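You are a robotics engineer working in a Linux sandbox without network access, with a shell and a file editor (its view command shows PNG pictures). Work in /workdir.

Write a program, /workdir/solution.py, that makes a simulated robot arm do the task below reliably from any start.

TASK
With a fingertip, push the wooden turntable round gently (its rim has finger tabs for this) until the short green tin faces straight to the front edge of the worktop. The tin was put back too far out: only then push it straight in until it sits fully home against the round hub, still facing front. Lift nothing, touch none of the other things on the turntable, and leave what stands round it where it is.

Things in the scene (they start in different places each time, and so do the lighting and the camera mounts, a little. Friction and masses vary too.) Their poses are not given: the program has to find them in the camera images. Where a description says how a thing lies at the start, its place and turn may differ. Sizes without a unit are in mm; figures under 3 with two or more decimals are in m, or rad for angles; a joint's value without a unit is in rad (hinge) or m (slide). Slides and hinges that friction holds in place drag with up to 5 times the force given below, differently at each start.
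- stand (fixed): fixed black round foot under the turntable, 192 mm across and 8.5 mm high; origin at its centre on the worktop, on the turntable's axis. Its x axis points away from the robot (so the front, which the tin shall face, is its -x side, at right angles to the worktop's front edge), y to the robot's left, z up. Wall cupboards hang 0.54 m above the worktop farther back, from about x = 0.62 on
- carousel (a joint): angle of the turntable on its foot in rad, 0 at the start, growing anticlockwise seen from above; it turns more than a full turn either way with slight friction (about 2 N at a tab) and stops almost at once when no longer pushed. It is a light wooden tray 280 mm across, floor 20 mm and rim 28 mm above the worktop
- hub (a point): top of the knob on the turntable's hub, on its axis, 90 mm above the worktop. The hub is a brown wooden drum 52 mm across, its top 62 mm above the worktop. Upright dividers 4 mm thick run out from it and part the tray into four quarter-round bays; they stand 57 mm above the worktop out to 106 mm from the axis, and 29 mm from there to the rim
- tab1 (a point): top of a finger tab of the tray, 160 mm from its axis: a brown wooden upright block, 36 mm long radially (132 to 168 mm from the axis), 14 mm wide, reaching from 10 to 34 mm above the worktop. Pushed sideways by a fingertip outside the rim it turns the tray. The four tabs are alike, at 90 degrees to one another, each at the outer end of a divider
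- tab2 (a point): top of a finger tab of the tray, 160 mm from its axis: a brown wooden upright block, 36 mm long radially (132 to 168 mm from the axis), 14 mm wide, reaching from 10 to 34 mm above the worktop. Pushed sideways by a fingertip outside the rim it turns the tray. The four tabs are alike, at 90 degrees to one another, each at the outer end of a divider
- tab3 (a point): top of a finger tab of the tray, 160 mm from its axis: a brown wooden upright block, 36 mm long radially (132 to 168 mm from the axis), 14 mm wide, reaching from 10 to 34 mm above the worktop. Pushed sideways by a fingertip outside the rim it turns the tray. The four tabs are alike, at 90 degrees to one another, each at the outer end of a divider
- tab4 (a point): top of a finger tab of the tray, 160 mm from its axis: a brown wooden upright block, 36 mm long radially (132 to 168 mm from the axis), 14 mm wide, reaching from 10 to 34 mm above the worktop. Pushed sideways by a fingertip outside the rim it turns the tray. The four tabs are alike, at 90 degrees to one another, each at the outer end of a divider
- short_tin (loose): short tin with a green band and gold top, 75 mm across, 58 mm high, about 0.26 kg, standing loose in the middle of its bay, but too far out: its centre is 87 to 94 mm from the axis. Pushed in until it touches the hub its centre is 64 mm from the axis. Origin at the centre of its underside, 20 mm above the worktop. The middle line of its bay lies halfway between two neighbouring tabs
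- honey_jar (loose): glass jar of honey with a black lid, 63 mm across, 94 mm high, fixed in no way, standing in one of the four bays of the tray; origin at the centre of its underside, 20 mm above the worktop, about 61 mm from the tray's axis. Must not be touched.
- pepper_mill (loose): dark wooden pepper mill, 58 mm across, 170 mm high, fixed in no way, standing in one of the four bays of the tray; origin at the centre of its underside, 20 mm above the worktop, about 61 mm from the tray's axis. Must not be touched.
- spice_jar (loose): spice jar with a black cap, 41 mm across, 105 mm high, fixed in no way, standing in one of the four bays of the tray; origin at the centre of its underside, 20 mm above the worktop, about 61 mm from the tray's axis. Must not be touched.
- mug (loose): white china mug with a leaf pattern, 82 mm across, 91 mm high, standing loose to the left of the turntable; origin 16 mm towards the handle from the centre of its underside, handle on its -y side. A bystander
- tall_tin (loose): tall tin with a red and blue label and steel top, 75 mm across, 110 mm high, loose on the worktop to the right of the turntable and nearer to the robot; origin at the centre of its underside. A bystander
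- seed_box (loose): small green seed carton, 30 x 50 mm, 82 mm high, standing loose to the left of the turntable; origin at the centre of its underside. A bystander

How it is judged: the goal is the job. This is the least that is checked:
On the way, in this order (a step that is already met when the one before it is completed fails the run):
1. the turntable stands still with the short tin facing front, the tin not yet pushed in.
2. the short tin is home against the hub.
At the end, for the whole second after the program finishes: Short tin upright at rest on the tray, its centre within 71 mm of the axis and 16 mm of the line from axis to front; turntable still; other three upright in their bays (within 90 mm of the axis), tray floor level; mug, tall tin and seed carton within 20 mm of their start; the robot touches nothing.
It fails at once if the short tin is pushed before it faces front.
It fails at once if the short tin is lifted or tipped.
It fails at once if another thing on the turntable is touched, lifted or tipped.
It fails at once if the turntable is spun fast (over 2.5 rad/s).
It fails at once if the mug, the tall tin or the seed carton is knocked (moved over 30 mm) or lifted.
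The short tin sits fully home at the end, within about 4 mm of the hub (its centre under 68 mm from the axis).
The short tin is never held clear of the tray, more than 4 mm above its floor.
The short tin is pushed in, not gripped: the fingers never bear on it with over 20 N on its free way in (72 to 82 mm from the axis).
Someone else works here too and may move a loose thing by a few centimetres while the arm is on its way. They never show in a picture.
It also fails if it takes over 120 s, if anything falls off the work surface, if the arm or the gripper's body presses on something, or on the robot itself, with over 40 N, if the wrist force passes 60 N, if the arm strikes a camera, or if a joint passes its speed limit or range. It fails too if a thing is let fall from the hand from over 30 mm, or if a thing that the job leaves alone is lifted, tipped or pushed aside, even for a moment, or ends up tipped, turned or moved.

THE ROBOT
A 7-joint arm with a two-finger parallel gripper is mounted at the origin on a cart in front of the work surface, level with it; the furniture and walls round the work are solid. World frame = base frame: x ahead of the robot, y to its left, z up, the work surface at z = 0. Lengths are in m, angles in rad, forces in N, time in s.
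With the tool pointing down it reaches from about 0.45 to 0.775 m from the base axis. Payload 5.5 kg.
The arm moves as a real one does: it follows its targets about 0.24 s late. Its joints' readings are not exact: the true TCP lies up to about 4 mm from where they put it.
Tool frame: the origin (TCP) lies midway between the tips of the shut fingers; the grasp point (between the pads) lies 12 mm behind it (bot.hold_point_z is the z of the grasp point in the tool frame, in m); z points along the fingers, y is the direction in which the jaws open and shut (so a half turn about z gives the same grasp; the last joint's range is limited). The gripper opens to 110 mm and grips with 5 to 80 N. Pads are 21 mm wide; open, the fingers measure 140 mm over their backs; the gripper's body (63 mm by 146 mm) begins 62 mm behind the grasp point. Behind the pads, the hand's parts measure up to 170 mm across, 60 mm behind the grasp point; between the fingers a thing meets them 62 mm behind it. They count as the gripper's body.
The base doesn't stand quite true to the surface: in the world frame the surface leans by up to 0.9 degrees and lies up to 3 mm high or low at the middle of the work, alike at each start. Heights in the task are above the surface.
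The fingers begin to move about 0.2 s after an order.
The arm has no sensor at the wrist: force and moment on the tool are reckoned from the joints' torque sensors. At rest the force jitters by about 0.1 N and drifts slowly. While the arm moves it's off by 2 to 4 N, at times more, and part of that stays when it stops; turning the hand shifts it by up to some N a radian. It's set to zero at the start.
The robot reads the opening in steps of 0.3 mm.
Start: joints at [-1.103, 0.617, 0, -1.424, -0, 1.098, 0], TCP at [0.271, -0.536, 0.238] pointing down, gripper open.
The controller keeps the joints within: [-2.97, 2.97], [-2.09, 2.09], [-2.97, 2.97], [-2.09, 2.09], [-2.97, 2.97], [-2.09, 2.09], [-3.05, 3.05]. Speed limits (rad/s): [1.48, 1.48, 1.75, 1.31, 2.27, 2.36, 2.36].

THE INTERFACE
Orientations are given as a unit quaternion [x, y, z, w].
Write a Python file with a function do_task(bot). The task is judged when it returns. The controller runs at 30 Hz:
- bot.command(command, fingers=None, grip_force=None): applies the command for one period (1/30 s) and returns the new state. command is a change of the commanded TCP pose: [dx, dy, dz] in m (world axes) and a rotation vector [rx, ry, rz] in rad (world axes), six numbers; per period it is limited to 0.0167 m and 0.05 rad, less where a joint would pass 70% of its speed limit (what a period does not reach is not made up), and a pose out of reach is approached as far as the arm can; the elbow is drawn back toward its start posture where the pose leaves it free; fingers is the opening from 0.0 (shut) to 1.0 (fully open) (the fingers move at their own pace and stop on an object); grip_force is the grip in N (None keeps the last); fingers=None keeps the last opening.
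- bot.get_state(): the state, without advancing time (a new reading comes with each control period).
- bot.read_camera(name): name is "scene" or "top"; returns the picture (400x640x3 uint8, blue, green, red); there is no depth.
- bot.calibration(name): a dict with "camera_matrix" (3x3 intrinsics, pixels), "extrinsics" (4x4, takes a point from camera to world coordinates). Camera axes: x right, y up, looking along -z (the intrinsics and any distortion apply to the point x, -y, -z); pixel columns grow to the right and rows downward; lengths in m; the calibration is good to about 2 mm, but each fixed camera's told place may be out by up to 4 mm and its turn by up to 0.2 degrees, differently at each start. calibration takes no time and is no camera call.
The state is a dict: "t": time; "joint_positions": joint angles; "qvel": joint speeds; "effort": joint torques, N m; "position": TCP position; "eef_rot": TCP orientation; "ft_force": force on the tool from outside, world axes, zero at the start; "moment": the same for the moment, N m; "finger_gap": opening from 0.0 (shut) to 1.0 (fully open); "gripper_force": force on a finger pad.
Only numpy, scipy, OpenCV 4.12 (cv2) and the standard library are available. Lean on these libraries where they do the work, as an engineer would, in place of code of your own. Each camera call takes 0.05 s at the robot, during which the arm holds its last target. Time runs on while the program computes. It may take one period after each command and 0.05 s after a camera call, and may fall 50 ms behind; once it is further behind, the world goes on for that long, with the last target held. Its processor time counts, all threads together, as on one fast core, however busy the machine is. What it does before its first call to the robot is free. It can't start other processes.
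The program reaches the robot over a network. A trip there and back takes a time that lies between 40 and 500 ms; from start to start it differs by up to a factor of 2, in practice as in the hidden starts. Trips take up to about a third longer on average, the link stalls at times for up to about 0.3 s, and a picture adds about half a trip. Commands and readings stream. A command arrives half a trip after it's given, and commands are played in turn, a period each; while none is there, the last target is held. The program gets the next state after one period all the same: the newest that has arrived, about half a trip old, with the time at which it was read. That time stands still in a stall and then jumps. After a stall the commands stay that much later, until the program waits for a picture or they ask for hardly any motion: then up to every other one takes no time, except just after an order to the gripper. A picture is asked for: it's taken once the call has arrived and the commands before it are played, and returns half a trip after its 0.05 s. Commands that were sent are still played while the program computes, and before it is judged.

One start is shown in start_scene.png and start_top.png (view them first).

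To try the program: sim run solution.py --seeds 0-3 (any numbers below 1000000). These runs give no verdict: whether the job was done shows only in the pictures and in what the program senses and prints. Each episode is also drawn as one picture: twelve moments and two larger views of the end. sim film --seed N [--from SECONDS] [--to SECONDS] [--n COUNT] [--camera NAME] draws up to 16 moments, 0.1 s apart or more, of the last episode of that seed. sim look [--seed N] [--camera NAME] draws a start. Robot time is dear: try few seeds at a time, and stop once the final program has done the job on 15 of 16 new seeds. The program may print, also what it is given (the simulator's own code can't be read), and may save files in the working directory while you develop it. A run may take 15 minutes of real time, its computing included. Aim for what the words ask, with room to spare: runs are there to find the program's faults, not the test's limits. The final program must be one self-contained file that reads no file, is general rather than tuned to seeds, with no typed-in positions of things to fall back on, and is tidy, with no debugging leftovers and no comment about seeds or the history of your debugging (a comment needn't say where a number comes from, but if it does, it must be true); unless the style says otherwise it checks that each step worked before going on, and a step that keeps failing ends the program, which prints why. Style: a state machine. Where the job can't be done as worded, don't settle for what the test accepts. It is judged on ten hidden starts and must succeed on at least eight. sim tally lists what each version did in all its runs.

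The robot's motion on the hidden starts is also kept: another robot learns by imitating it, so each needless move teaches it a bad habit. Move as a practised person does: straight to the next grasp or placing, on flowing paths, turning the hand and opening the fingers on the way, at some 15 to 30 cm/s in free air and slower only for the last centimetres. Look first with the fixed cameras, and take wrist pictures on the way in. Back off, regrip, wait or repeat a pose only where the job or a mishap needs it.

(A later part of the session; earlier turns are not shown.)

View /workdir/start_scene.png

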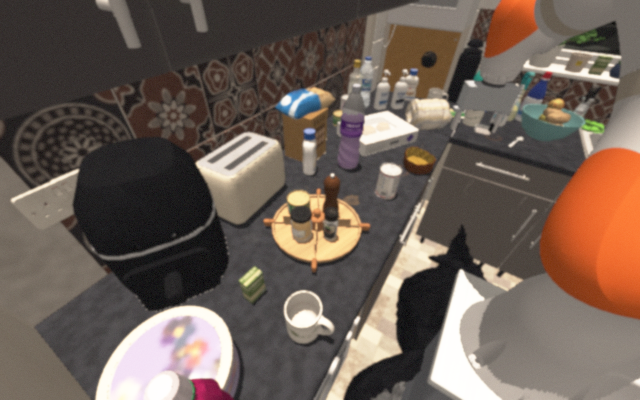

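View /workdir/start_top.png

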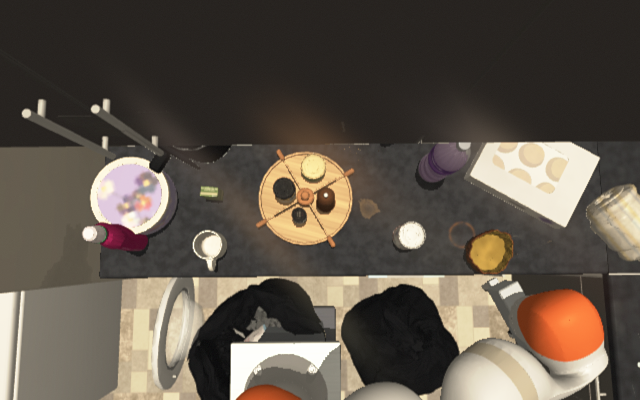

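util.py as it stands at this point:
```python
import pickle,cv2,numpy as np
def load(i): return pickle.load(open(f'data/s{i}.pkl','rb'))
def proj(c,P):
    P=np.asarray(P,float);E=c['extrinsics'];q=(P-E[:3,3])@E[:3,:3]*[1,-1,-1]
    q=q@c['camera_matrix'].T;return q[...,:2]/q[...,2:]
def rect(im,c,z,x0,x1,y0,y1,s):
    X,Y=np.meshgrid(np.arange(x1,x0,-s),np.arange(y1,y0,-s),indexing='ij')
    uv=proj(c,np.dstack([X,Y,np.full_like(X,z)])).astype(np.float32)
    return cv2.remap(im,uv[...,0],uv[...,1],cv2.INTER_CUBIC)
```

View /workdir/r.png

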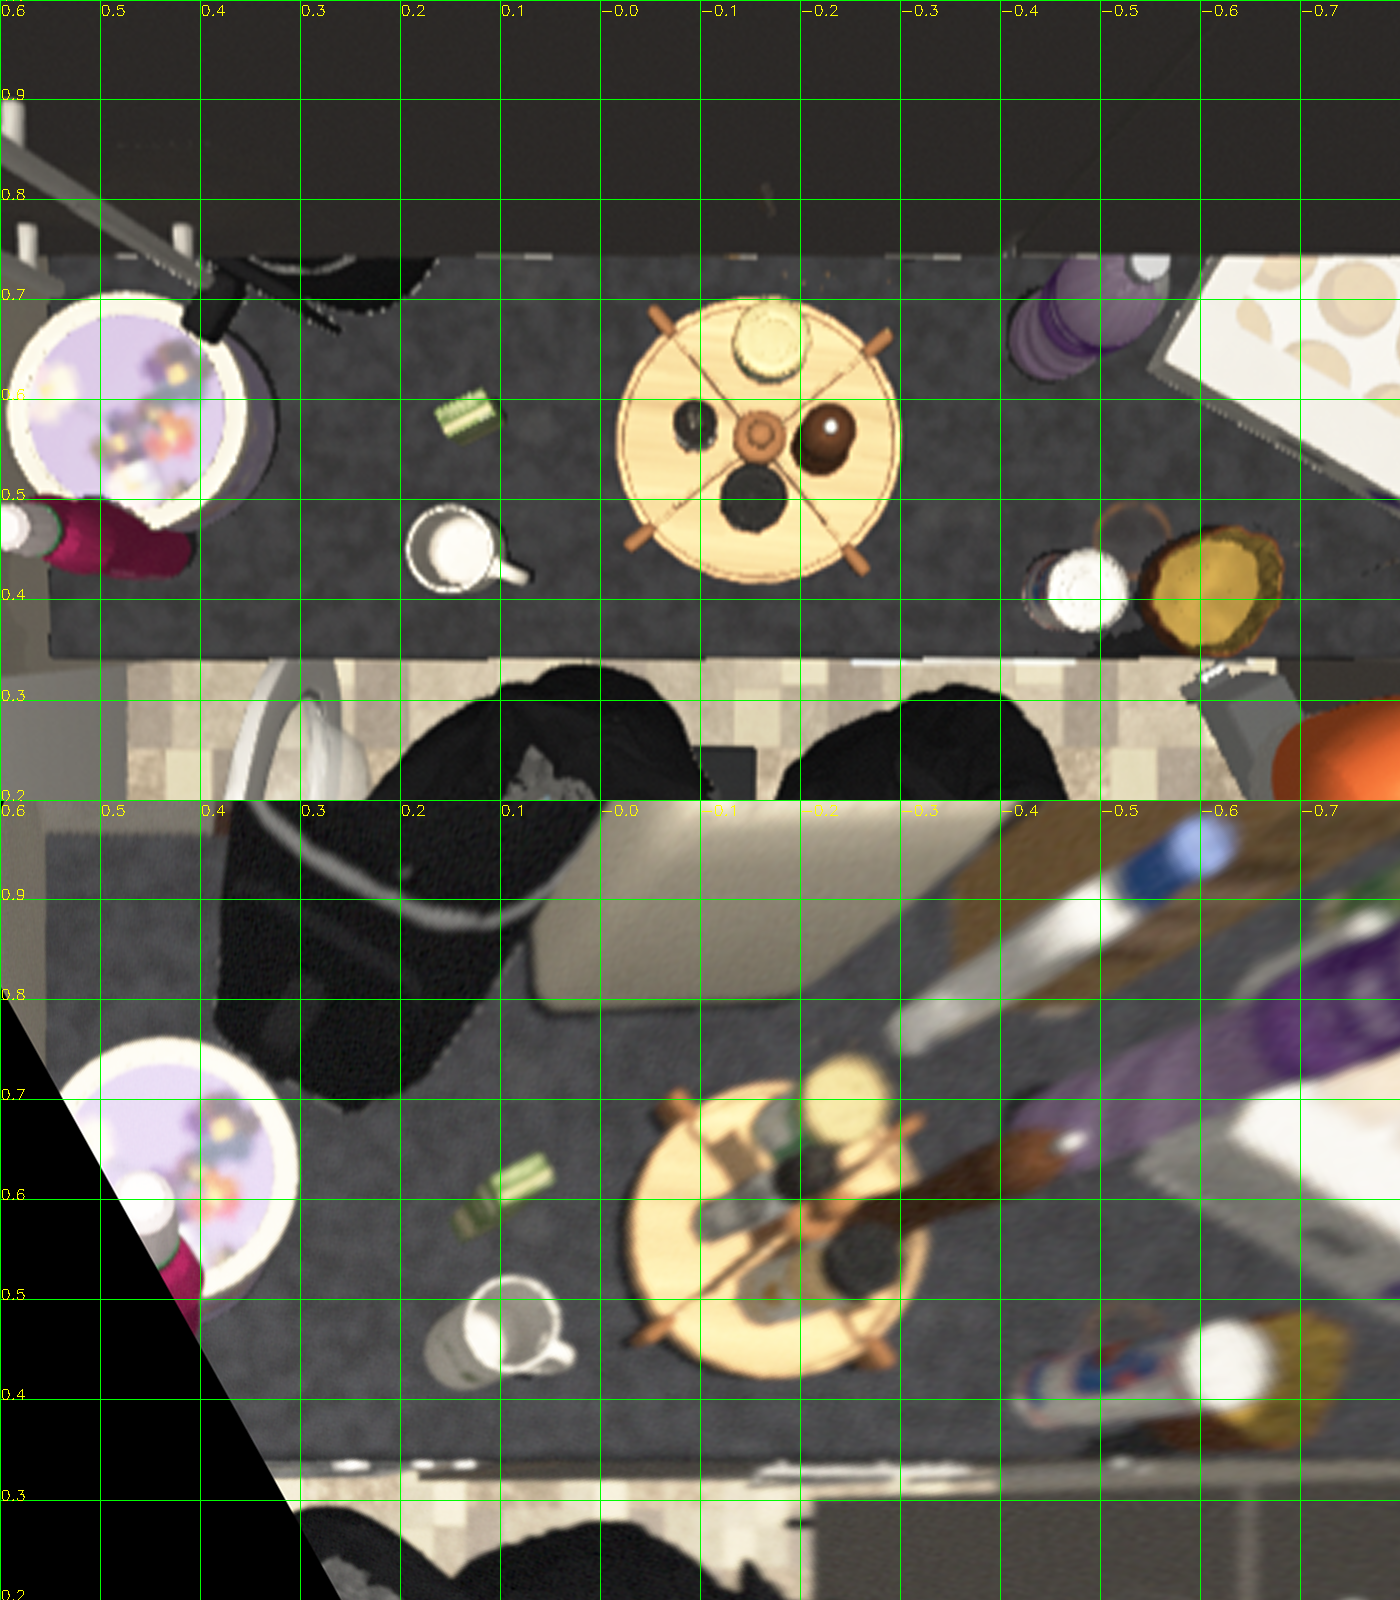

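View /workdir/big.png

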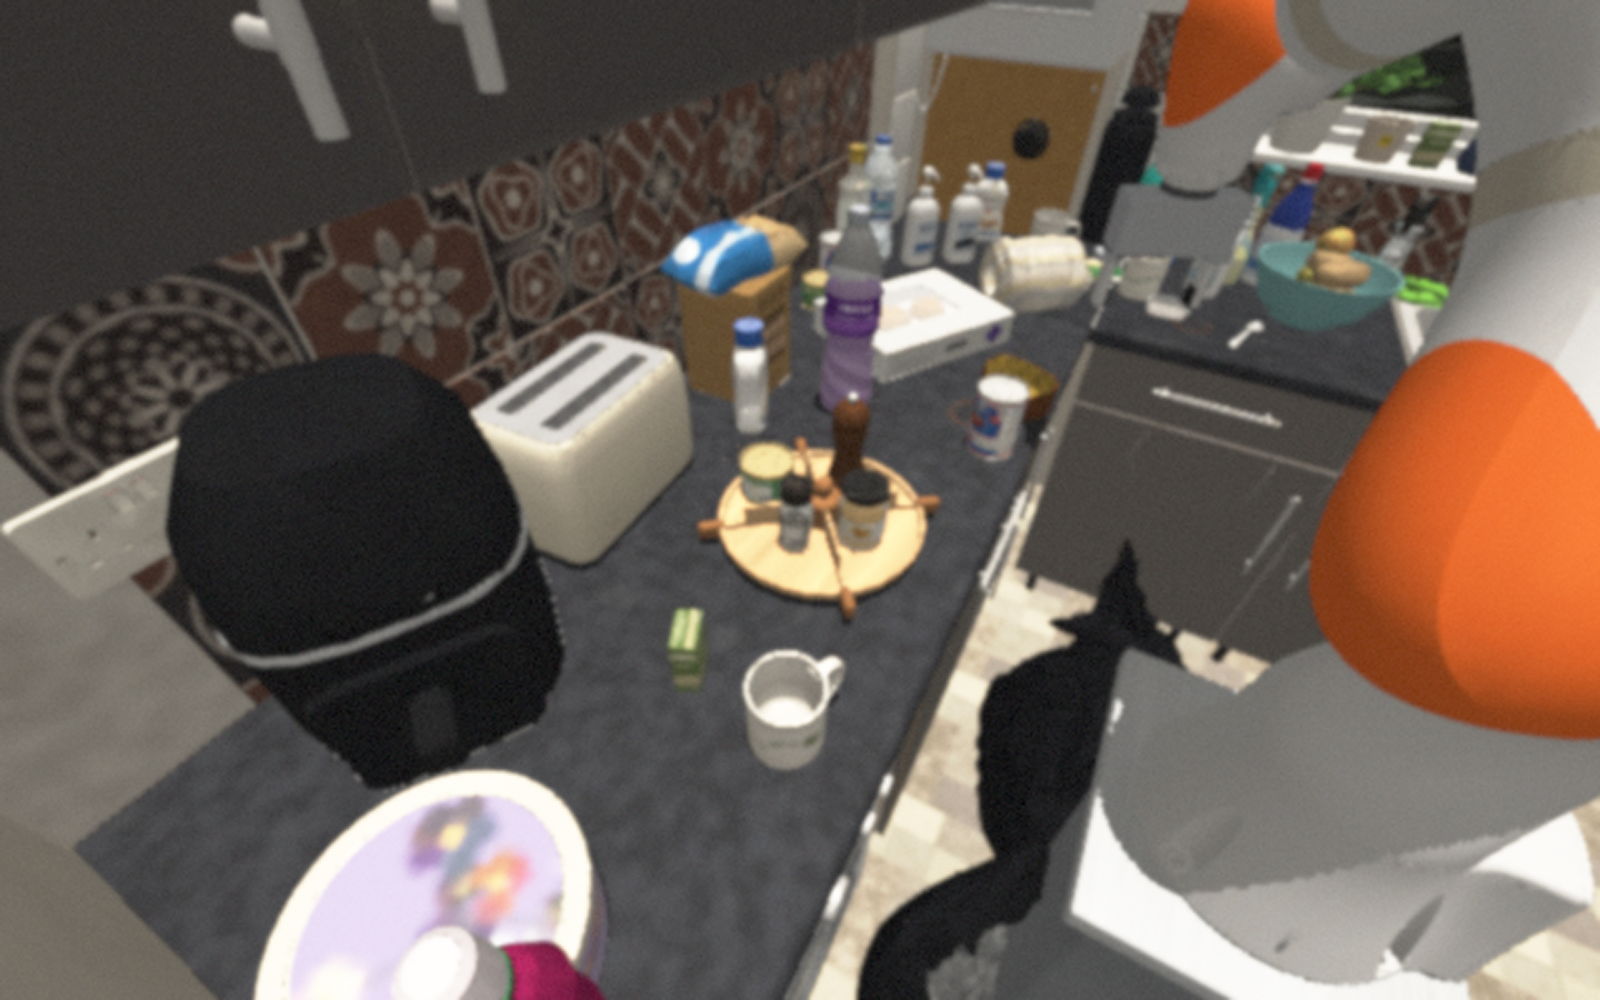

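```bash
cd /workdir; cat > p1.py <<'E'
from util import *
from scipy.optimize import least_squares
from scipy.ndimage import map_coordinates as mc
def samp(f,c,P):
    uv=proj(c,P);return mc(f,[uv[...,1],uv[...,0]],order=1,mode='nearest')
def pol(cx,r,a,z):
    r,a=np.broadcast_arrays(r,a);return np.stack([cx[0]+r*np.cos(a),cx[1]+r*np.sin(a),np.full(r.shape,z)],-1)
for i in range(12):
    d=load(i);im,c=d['top']
    R=rect(im,c,.028,.3,.85,-.5,.3,.004).astype(np.float32)
    w=((R[...,2]-R[...,0])>45).astype(np.float32)
    yy,xx=np.mgrid[-45:46,-45:46]*.004;rr=np.hypot(xx,yy)
    k=((rr>.1)&(rr<.138))*1.-((rr>.144)&(rr<.175))
    s=cv2.filter2D(w,-1,k.astype(np.float32),borderType=0);a,b=np.unravel_index(s.argmax(),s.shape)
    c0=np.array([.85-a*.004,.3-b*.004]);out=[]
    for n in('top','scene'):
        im,c=d[n];f=im[...,2].astype(float);cx=c0.copy()
        for it in range(2):
            A=np.radians(np.arange(0,360,2.));r=np.arange(.128,.156,.0005)
            p=samp(f,c,pol(cx,r[None],A[:,None],.028))
            from scipy.ndimage import gaussian_filter1d as g
            dd=-g(p,3,axis=1,order=1);j=dd.argmax(1);P=pol(cx,r[j],A,0)[:,:2]
            ok=dd.max(1)>np.median(dd.max(1))*.6
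            fit=least_squares(lambda v:np.hypot(*(P[ok]-v[:2]).T)-v[2],[*cx,.14],loss='cauchy',f_scale=.001);cx=fit.x[:2]
        out.append(fit.x)
    im,c=d['top'];E=[]
    for y in np.arange(-.2,.2,.02):
        x=np.arange(.36,.32,-.0005);p=samp(im[...,1].astype(float),c,np.c_[x,x*0+y,x*0]);E.append(x[np.argmax(p>100)])
    print(i,np.round(out[0]*1000,1),np.round((out[1]-out[0])*1000,1),'|c|',round(np.hypot(*out[0][:2]),3),np.round(np.median(E[:10]),4),np.round(np.median(E[-6:]),4))
E
python3 p1.py
cat > probe.py <<'E'
import numpy as np, pickle
from scipy.spatial.transform import Rotation as R
def do_task(bot):
    s=bot.get_state();P=[s['position'].copy()];Q=[R.from_quat(s['eef_rot'])];log=[];out=[]
    def go(p,yaw,T):
        q=R.from_euler('z',yaw)*R.from_euler('x',np.pi);n=int(T*30);u=np.linspace(0,1,n+1);u=u**3*(10-15*u+6*u*u)
        rv=(q*Q[0].inv()).as_rotvec();dp=np.array(p)-P[0]
        for i,d in enumerate(np.diff(u)):
            s=bot.command(np.r_[dp*d,rv*d],fingers=0.);log.append((P[0]+dp*u[i+1],s))
        P[0]=np.array(p);Q[0]=q
        for i in range(25): s=bot.command(np.zeros(6));log.append((P[0],s))
        print(p,s['position'],s['joint_positions'].round(3),s['ft_force'],s['finger_gap'])
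        out.append((s,{n:(bot.read_camera(n),bot.calibration(n)) for n in('top','scene')}))
    go([.42,-.2,.26],np.pi,2.5)
    go([.42,.2,.3],np.radians(210),2.5)
    go([.42,.2,.3],np.radians(120),2.2)
    pickle.dump((log,out),open('data/probe.pkl','wb'))
E
sim run probe.py --seeds 0; ls pics
python3 - <<'E'
from util import *
log,out=pickle.load(open('data/probe.pkl','rb'))
cv2.imwrite('big.png',np.vstack([np.hstack([o[1][n][0] for n in('top','scene')]) for o in out]))
E
```

View /workdir/big.png

```text
0 [ 589.2 -103.9  140. ] [-8.3  1.2  0.6] |c| 0.598 0.3455 0.345
1 [551.8 -55.6 139.9] [2.9 0.5 1. ] |c| 0.555 0.3398 0.3392
2 [570.1 -88.7 140.3] [-7.4  9.7  0.2] |c| 0.577 0.3452 0.3455
3 [ 556.8 -157.5  140.2] [1.  5.4 1.5] |c| 0.579 0.3418 0.3408
4 [563.6 -55.  139.5] [ 4.  -0.6  1.7] |c| 0.566 0.338 0.339
5 [562.4 -65.  139.6] [4.5 1.1 1.8] |c| 0.566 0.341 0.3428
6 [ 577.1 -110.2  140.1] [2.  2.3 1.7] |c| 0.588 0.3428 0.3428
7 [587.8 -31.9 140.2] [-5.6  2.3  0.6] |c| 0.589 0.344 0.3432
8 [555.4 -22.1 140.1] [3.7 1.8 1.4] |c| 0.556 0.341 0.3408
9 [ 559.5 -137.1  140. ] [-8.8  3.8  0.8] |c| 0.576 0.347 0.3482
10 [575.5 -69.8 140. ] [-1.6  2.   1.8] |c| 0.58 0.3428 0.3432
11 [ 547.7 -103.3  139.8] [1.3 4.8 1.3] |c| 0.557 0.3358 0.3368
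seed 0: ran (13.47 s)
  peaks (forces smoothed over 0.04 s; joint_speed as a share of its limit): {'wrist_N': 0.87, 'joint_speed': 0.5}
  printed:
    [0.42, -0.2, 0.26] [ 0.41997831 -0.20003664  0.25999029] [-0.625  0.318  0.217 -1.831 -0.08   1.002 -0.375] [-3.78789583 -1.64599674 -1.53100692] 0.005357466063348416
    [0.42, 0.2, 0.3] [0.41999619 0.19994594 0.29998126] [ 0.194  0.273  0.299 -1.781 -0.089  1.101 -0.   ] [-6.7920827  -2.53428389 -1.24503997] 0.005357466063348416
    [0.42, 0.2, 0.3] [0.41999504 0.2000063  0.29999654] [ 0.47   0.263 -0.03  -1.781  0.009  1.098  1.483] [-1.53707243  0.61122015 -0.56922069] 0.005357466063348416
seed 0 drawn, picture: /workdir/pics/film_15_0.png
1 run
film_15_0.png
```

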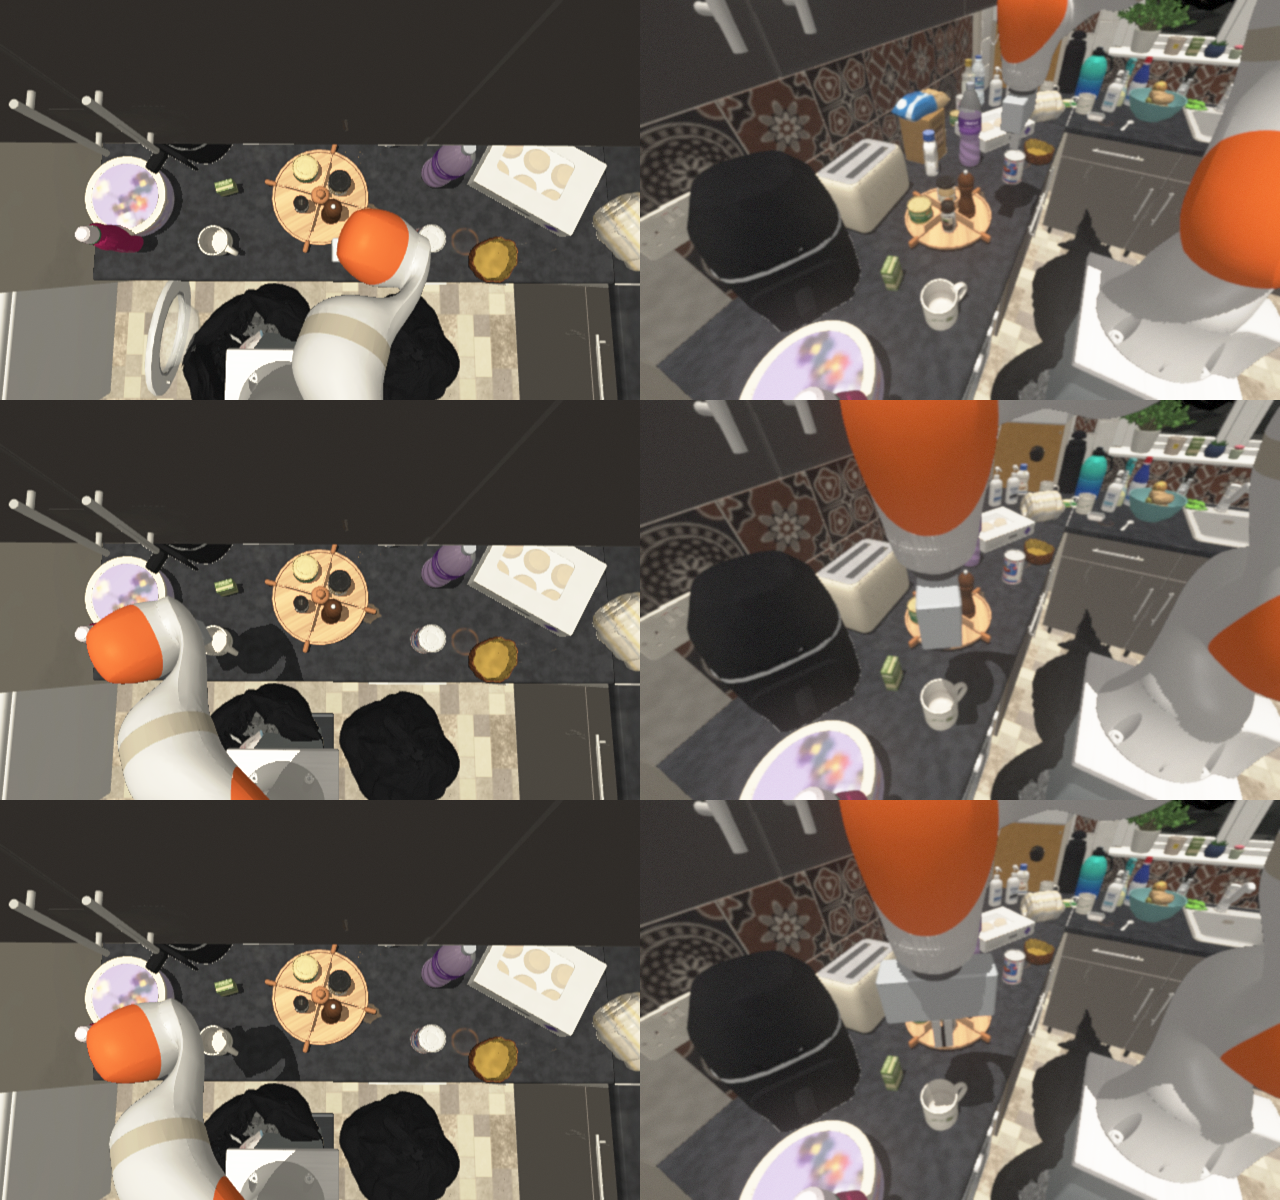

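```bash
cd /workdir; python3 - <<'E'
from util import *
log,out=pickle.load(open('data/probe.pkl','rb'))
a=out[0][1]['scene'][0][85:165,340:420];b=out[2][1]['scene'][0][190:270,260:340];c=load(0)['scene'][0][70:150,450:530]
cv2.imwrite('big.png',cv2.resize(np.hstack([a,b,c]),None,fx=7,fy=7,interpolation=cv2.INTER_CUBIC))
for p,s in log[:110:4]: print(round(s['t'],3),(p*1000).round(1),(s['position']*1000).round(1),s['ft_force'].round(1))
E
```

View /workdir/big.png

View /workdir/pics/film_15_0.png

```text
0.0 [ 270.6 -535.6  237.5] [ 270.6 -535.6  237.5] [0. 0. 0.]
0.042 [ 271.  -534.7  237.6] [ 270.6 -535.6  237.5] [ 0.1 -0.  -0. ]
0.183 [ 272.7 -530.8  237.8] [ 270.6 -535.6  237.5] [0. 0. 0.]
0.3 [ 276.5 -522.3  238.4] [ 270.6 -535.5  237.5] [-0.2 -0.5  0.1]
0.433 [ 282.6 -508.6  239.3] [ 270.9 -534.9  237.5] [-0.3 -1.  -0.2]
0.592 [ 291.1 -489.4  240.6] [ 272.2 -531.8  237.7] [-0.6 -0.4 -2.6]
0.717 [ 301.9 -465.1  242.2] [ 274.8 -526.1  238.1] [-1.   0.5 -2.3]
0.833 [ 314.6 -436.7  244.1] [ 278.8 -517.2  238.7] [-1.7  0.5  1.5]
0.958 [ 328.6 -405.2  246.3] [ 285.2 -503.3  239.7] [-0.7 -0.  -1.7]
1.125 [ 343.4 -372.   248.5] [ 296.4 -478.7  241.4] [-1.4  0.1 -1. ]
1.242 [ 358.3 -338.6  250.7] [ 306.4 -456.9  242.9] [-2.8 -0.4 -0.7]
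1.383 [ 372.6 -306.5  252.9] [ 320.3 -426.5  245. ] [-1.7  1.9 -3. ]
1.533 [ 385.6 -277.2  254.8] [ 336.4 -391.   247.4] [-5.1 -0.2 -0.4]
1.633 [ 396.9 -251.8  256.5] [ 347.4 -366.5  249. ] [-2.1 -0.6 -0.6]
1.783 [ 406.1 -231.3  257.9] [ 363.7 -330.   251.5] [-3.9  0.3  0.8]
1.933 [ 412.8 -216.2  258.9] [ 378.7 -296.   253.7] [-3.5  0.7 -0.4]
2.05 [ 417.1 -206.4  259.6] [ 388.9 -272.5  255.2] [-3.1 -0.3 -1.3]
2.183 [ 419.3 -201.5  259.9] [ 399.1 -249.1  256.8] [-4.1  0.1 -0.4]
2.308 [ 420.  -200.1  260. ] [ 406.7 -231.3  257.9] [-3.7  0.3 -0.3]
2.45 [ 420. -200.  260.] [ 413.1 -216.4  258.9] [-4.9  0.1 -0.6]
2.575 [ 420. -200.  260.] [ 416.6 -208.   259.5] [-3.9 -1.3 -0.2]
2.717 [ 420. -200.  260.] [ 418.8 -202.9  259.8] [-5.  -0.8 -2.1]
2.817 [ 420. -200.  260.] [ 419.4 -201.3  259.9] [-5.2 -1.5 -1.2]
2.958 [ 420. -200.  260.] [ 419.8 -200.4  260. ] [-4.5 -1.6 -0.8]
3.075 [ 420. -200.  260.] [ 419.9 -200.2  260. ] [-3.8 -1.3 -1.5]
4.083 [ 420. -200.  260.] [ 420. -200.  260.] [-4.1 -1.4 -1.4]
4.225 [ 420.  -198.9  260.1] [ 420. -200.  260.] [-4.  -1.4 -1.3]
4.342 [ 420.  -194.3  260.6] [ 420. -200.  260.] [-4.  -1.4 -1.4]
```

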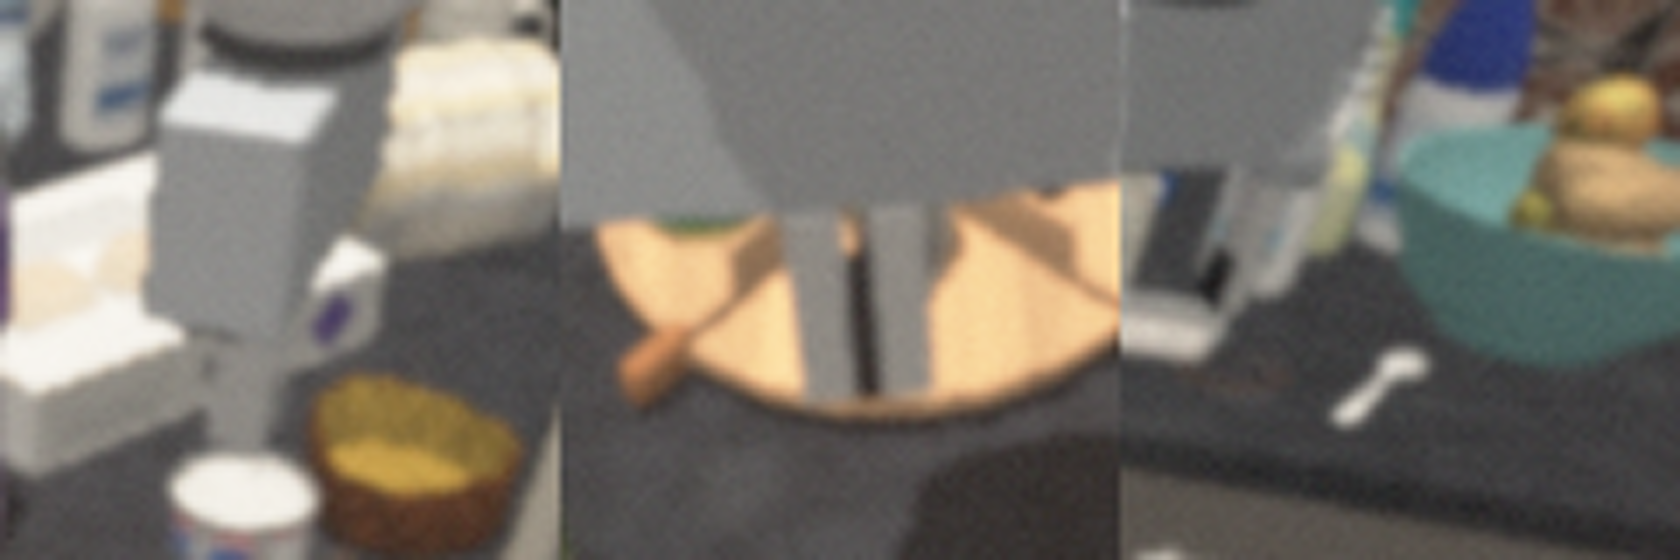

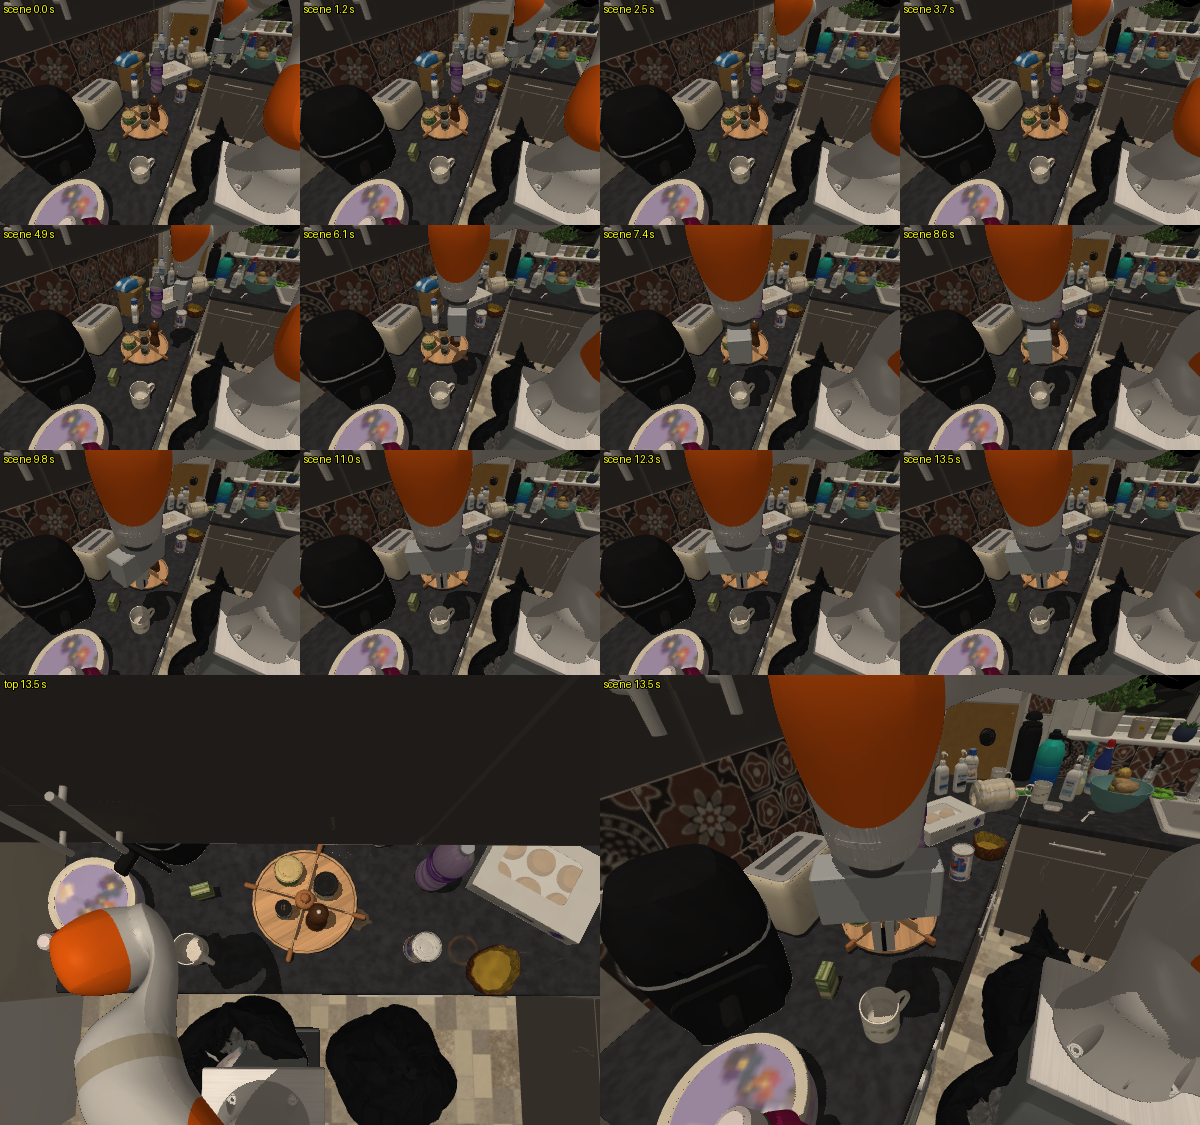

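```bash
cd /workdir; python3 - <<'E'
from util import *
C=[(589,-104),(552,-56),(570,-89),(557,-157),(564,-55),(562,-65),(577,-110),(588,-32),(555,-22),(560,-137),(575,-70),(548,-103)]
rows=[]
for i in (0,2,4,6,8,11):
    x,y=np.array(C[i])/1000
    r=rect(*load(i)['top'],.078,x-.18,x+.18,y-.18,y+.18,.001)[:360,:360];f=r.astype(float)+10
    g=lambda a,lo,hi:cv2.cvtColor(np.clip((a-lo)/(hi-lo)*255,0,255).astype(np.uint8),cv2.COLOR_GRAY2BGR)
    rows.append(np.vstack([r,g(f[...,1]/f[...,2],.6,1.1),g(f[...,0]/f[...,1],.5,.9),g(f[...,2],120,265)]))
cv2.imwrite('big.png',np.hstack(rows))
E
```

View /workdir/big.png

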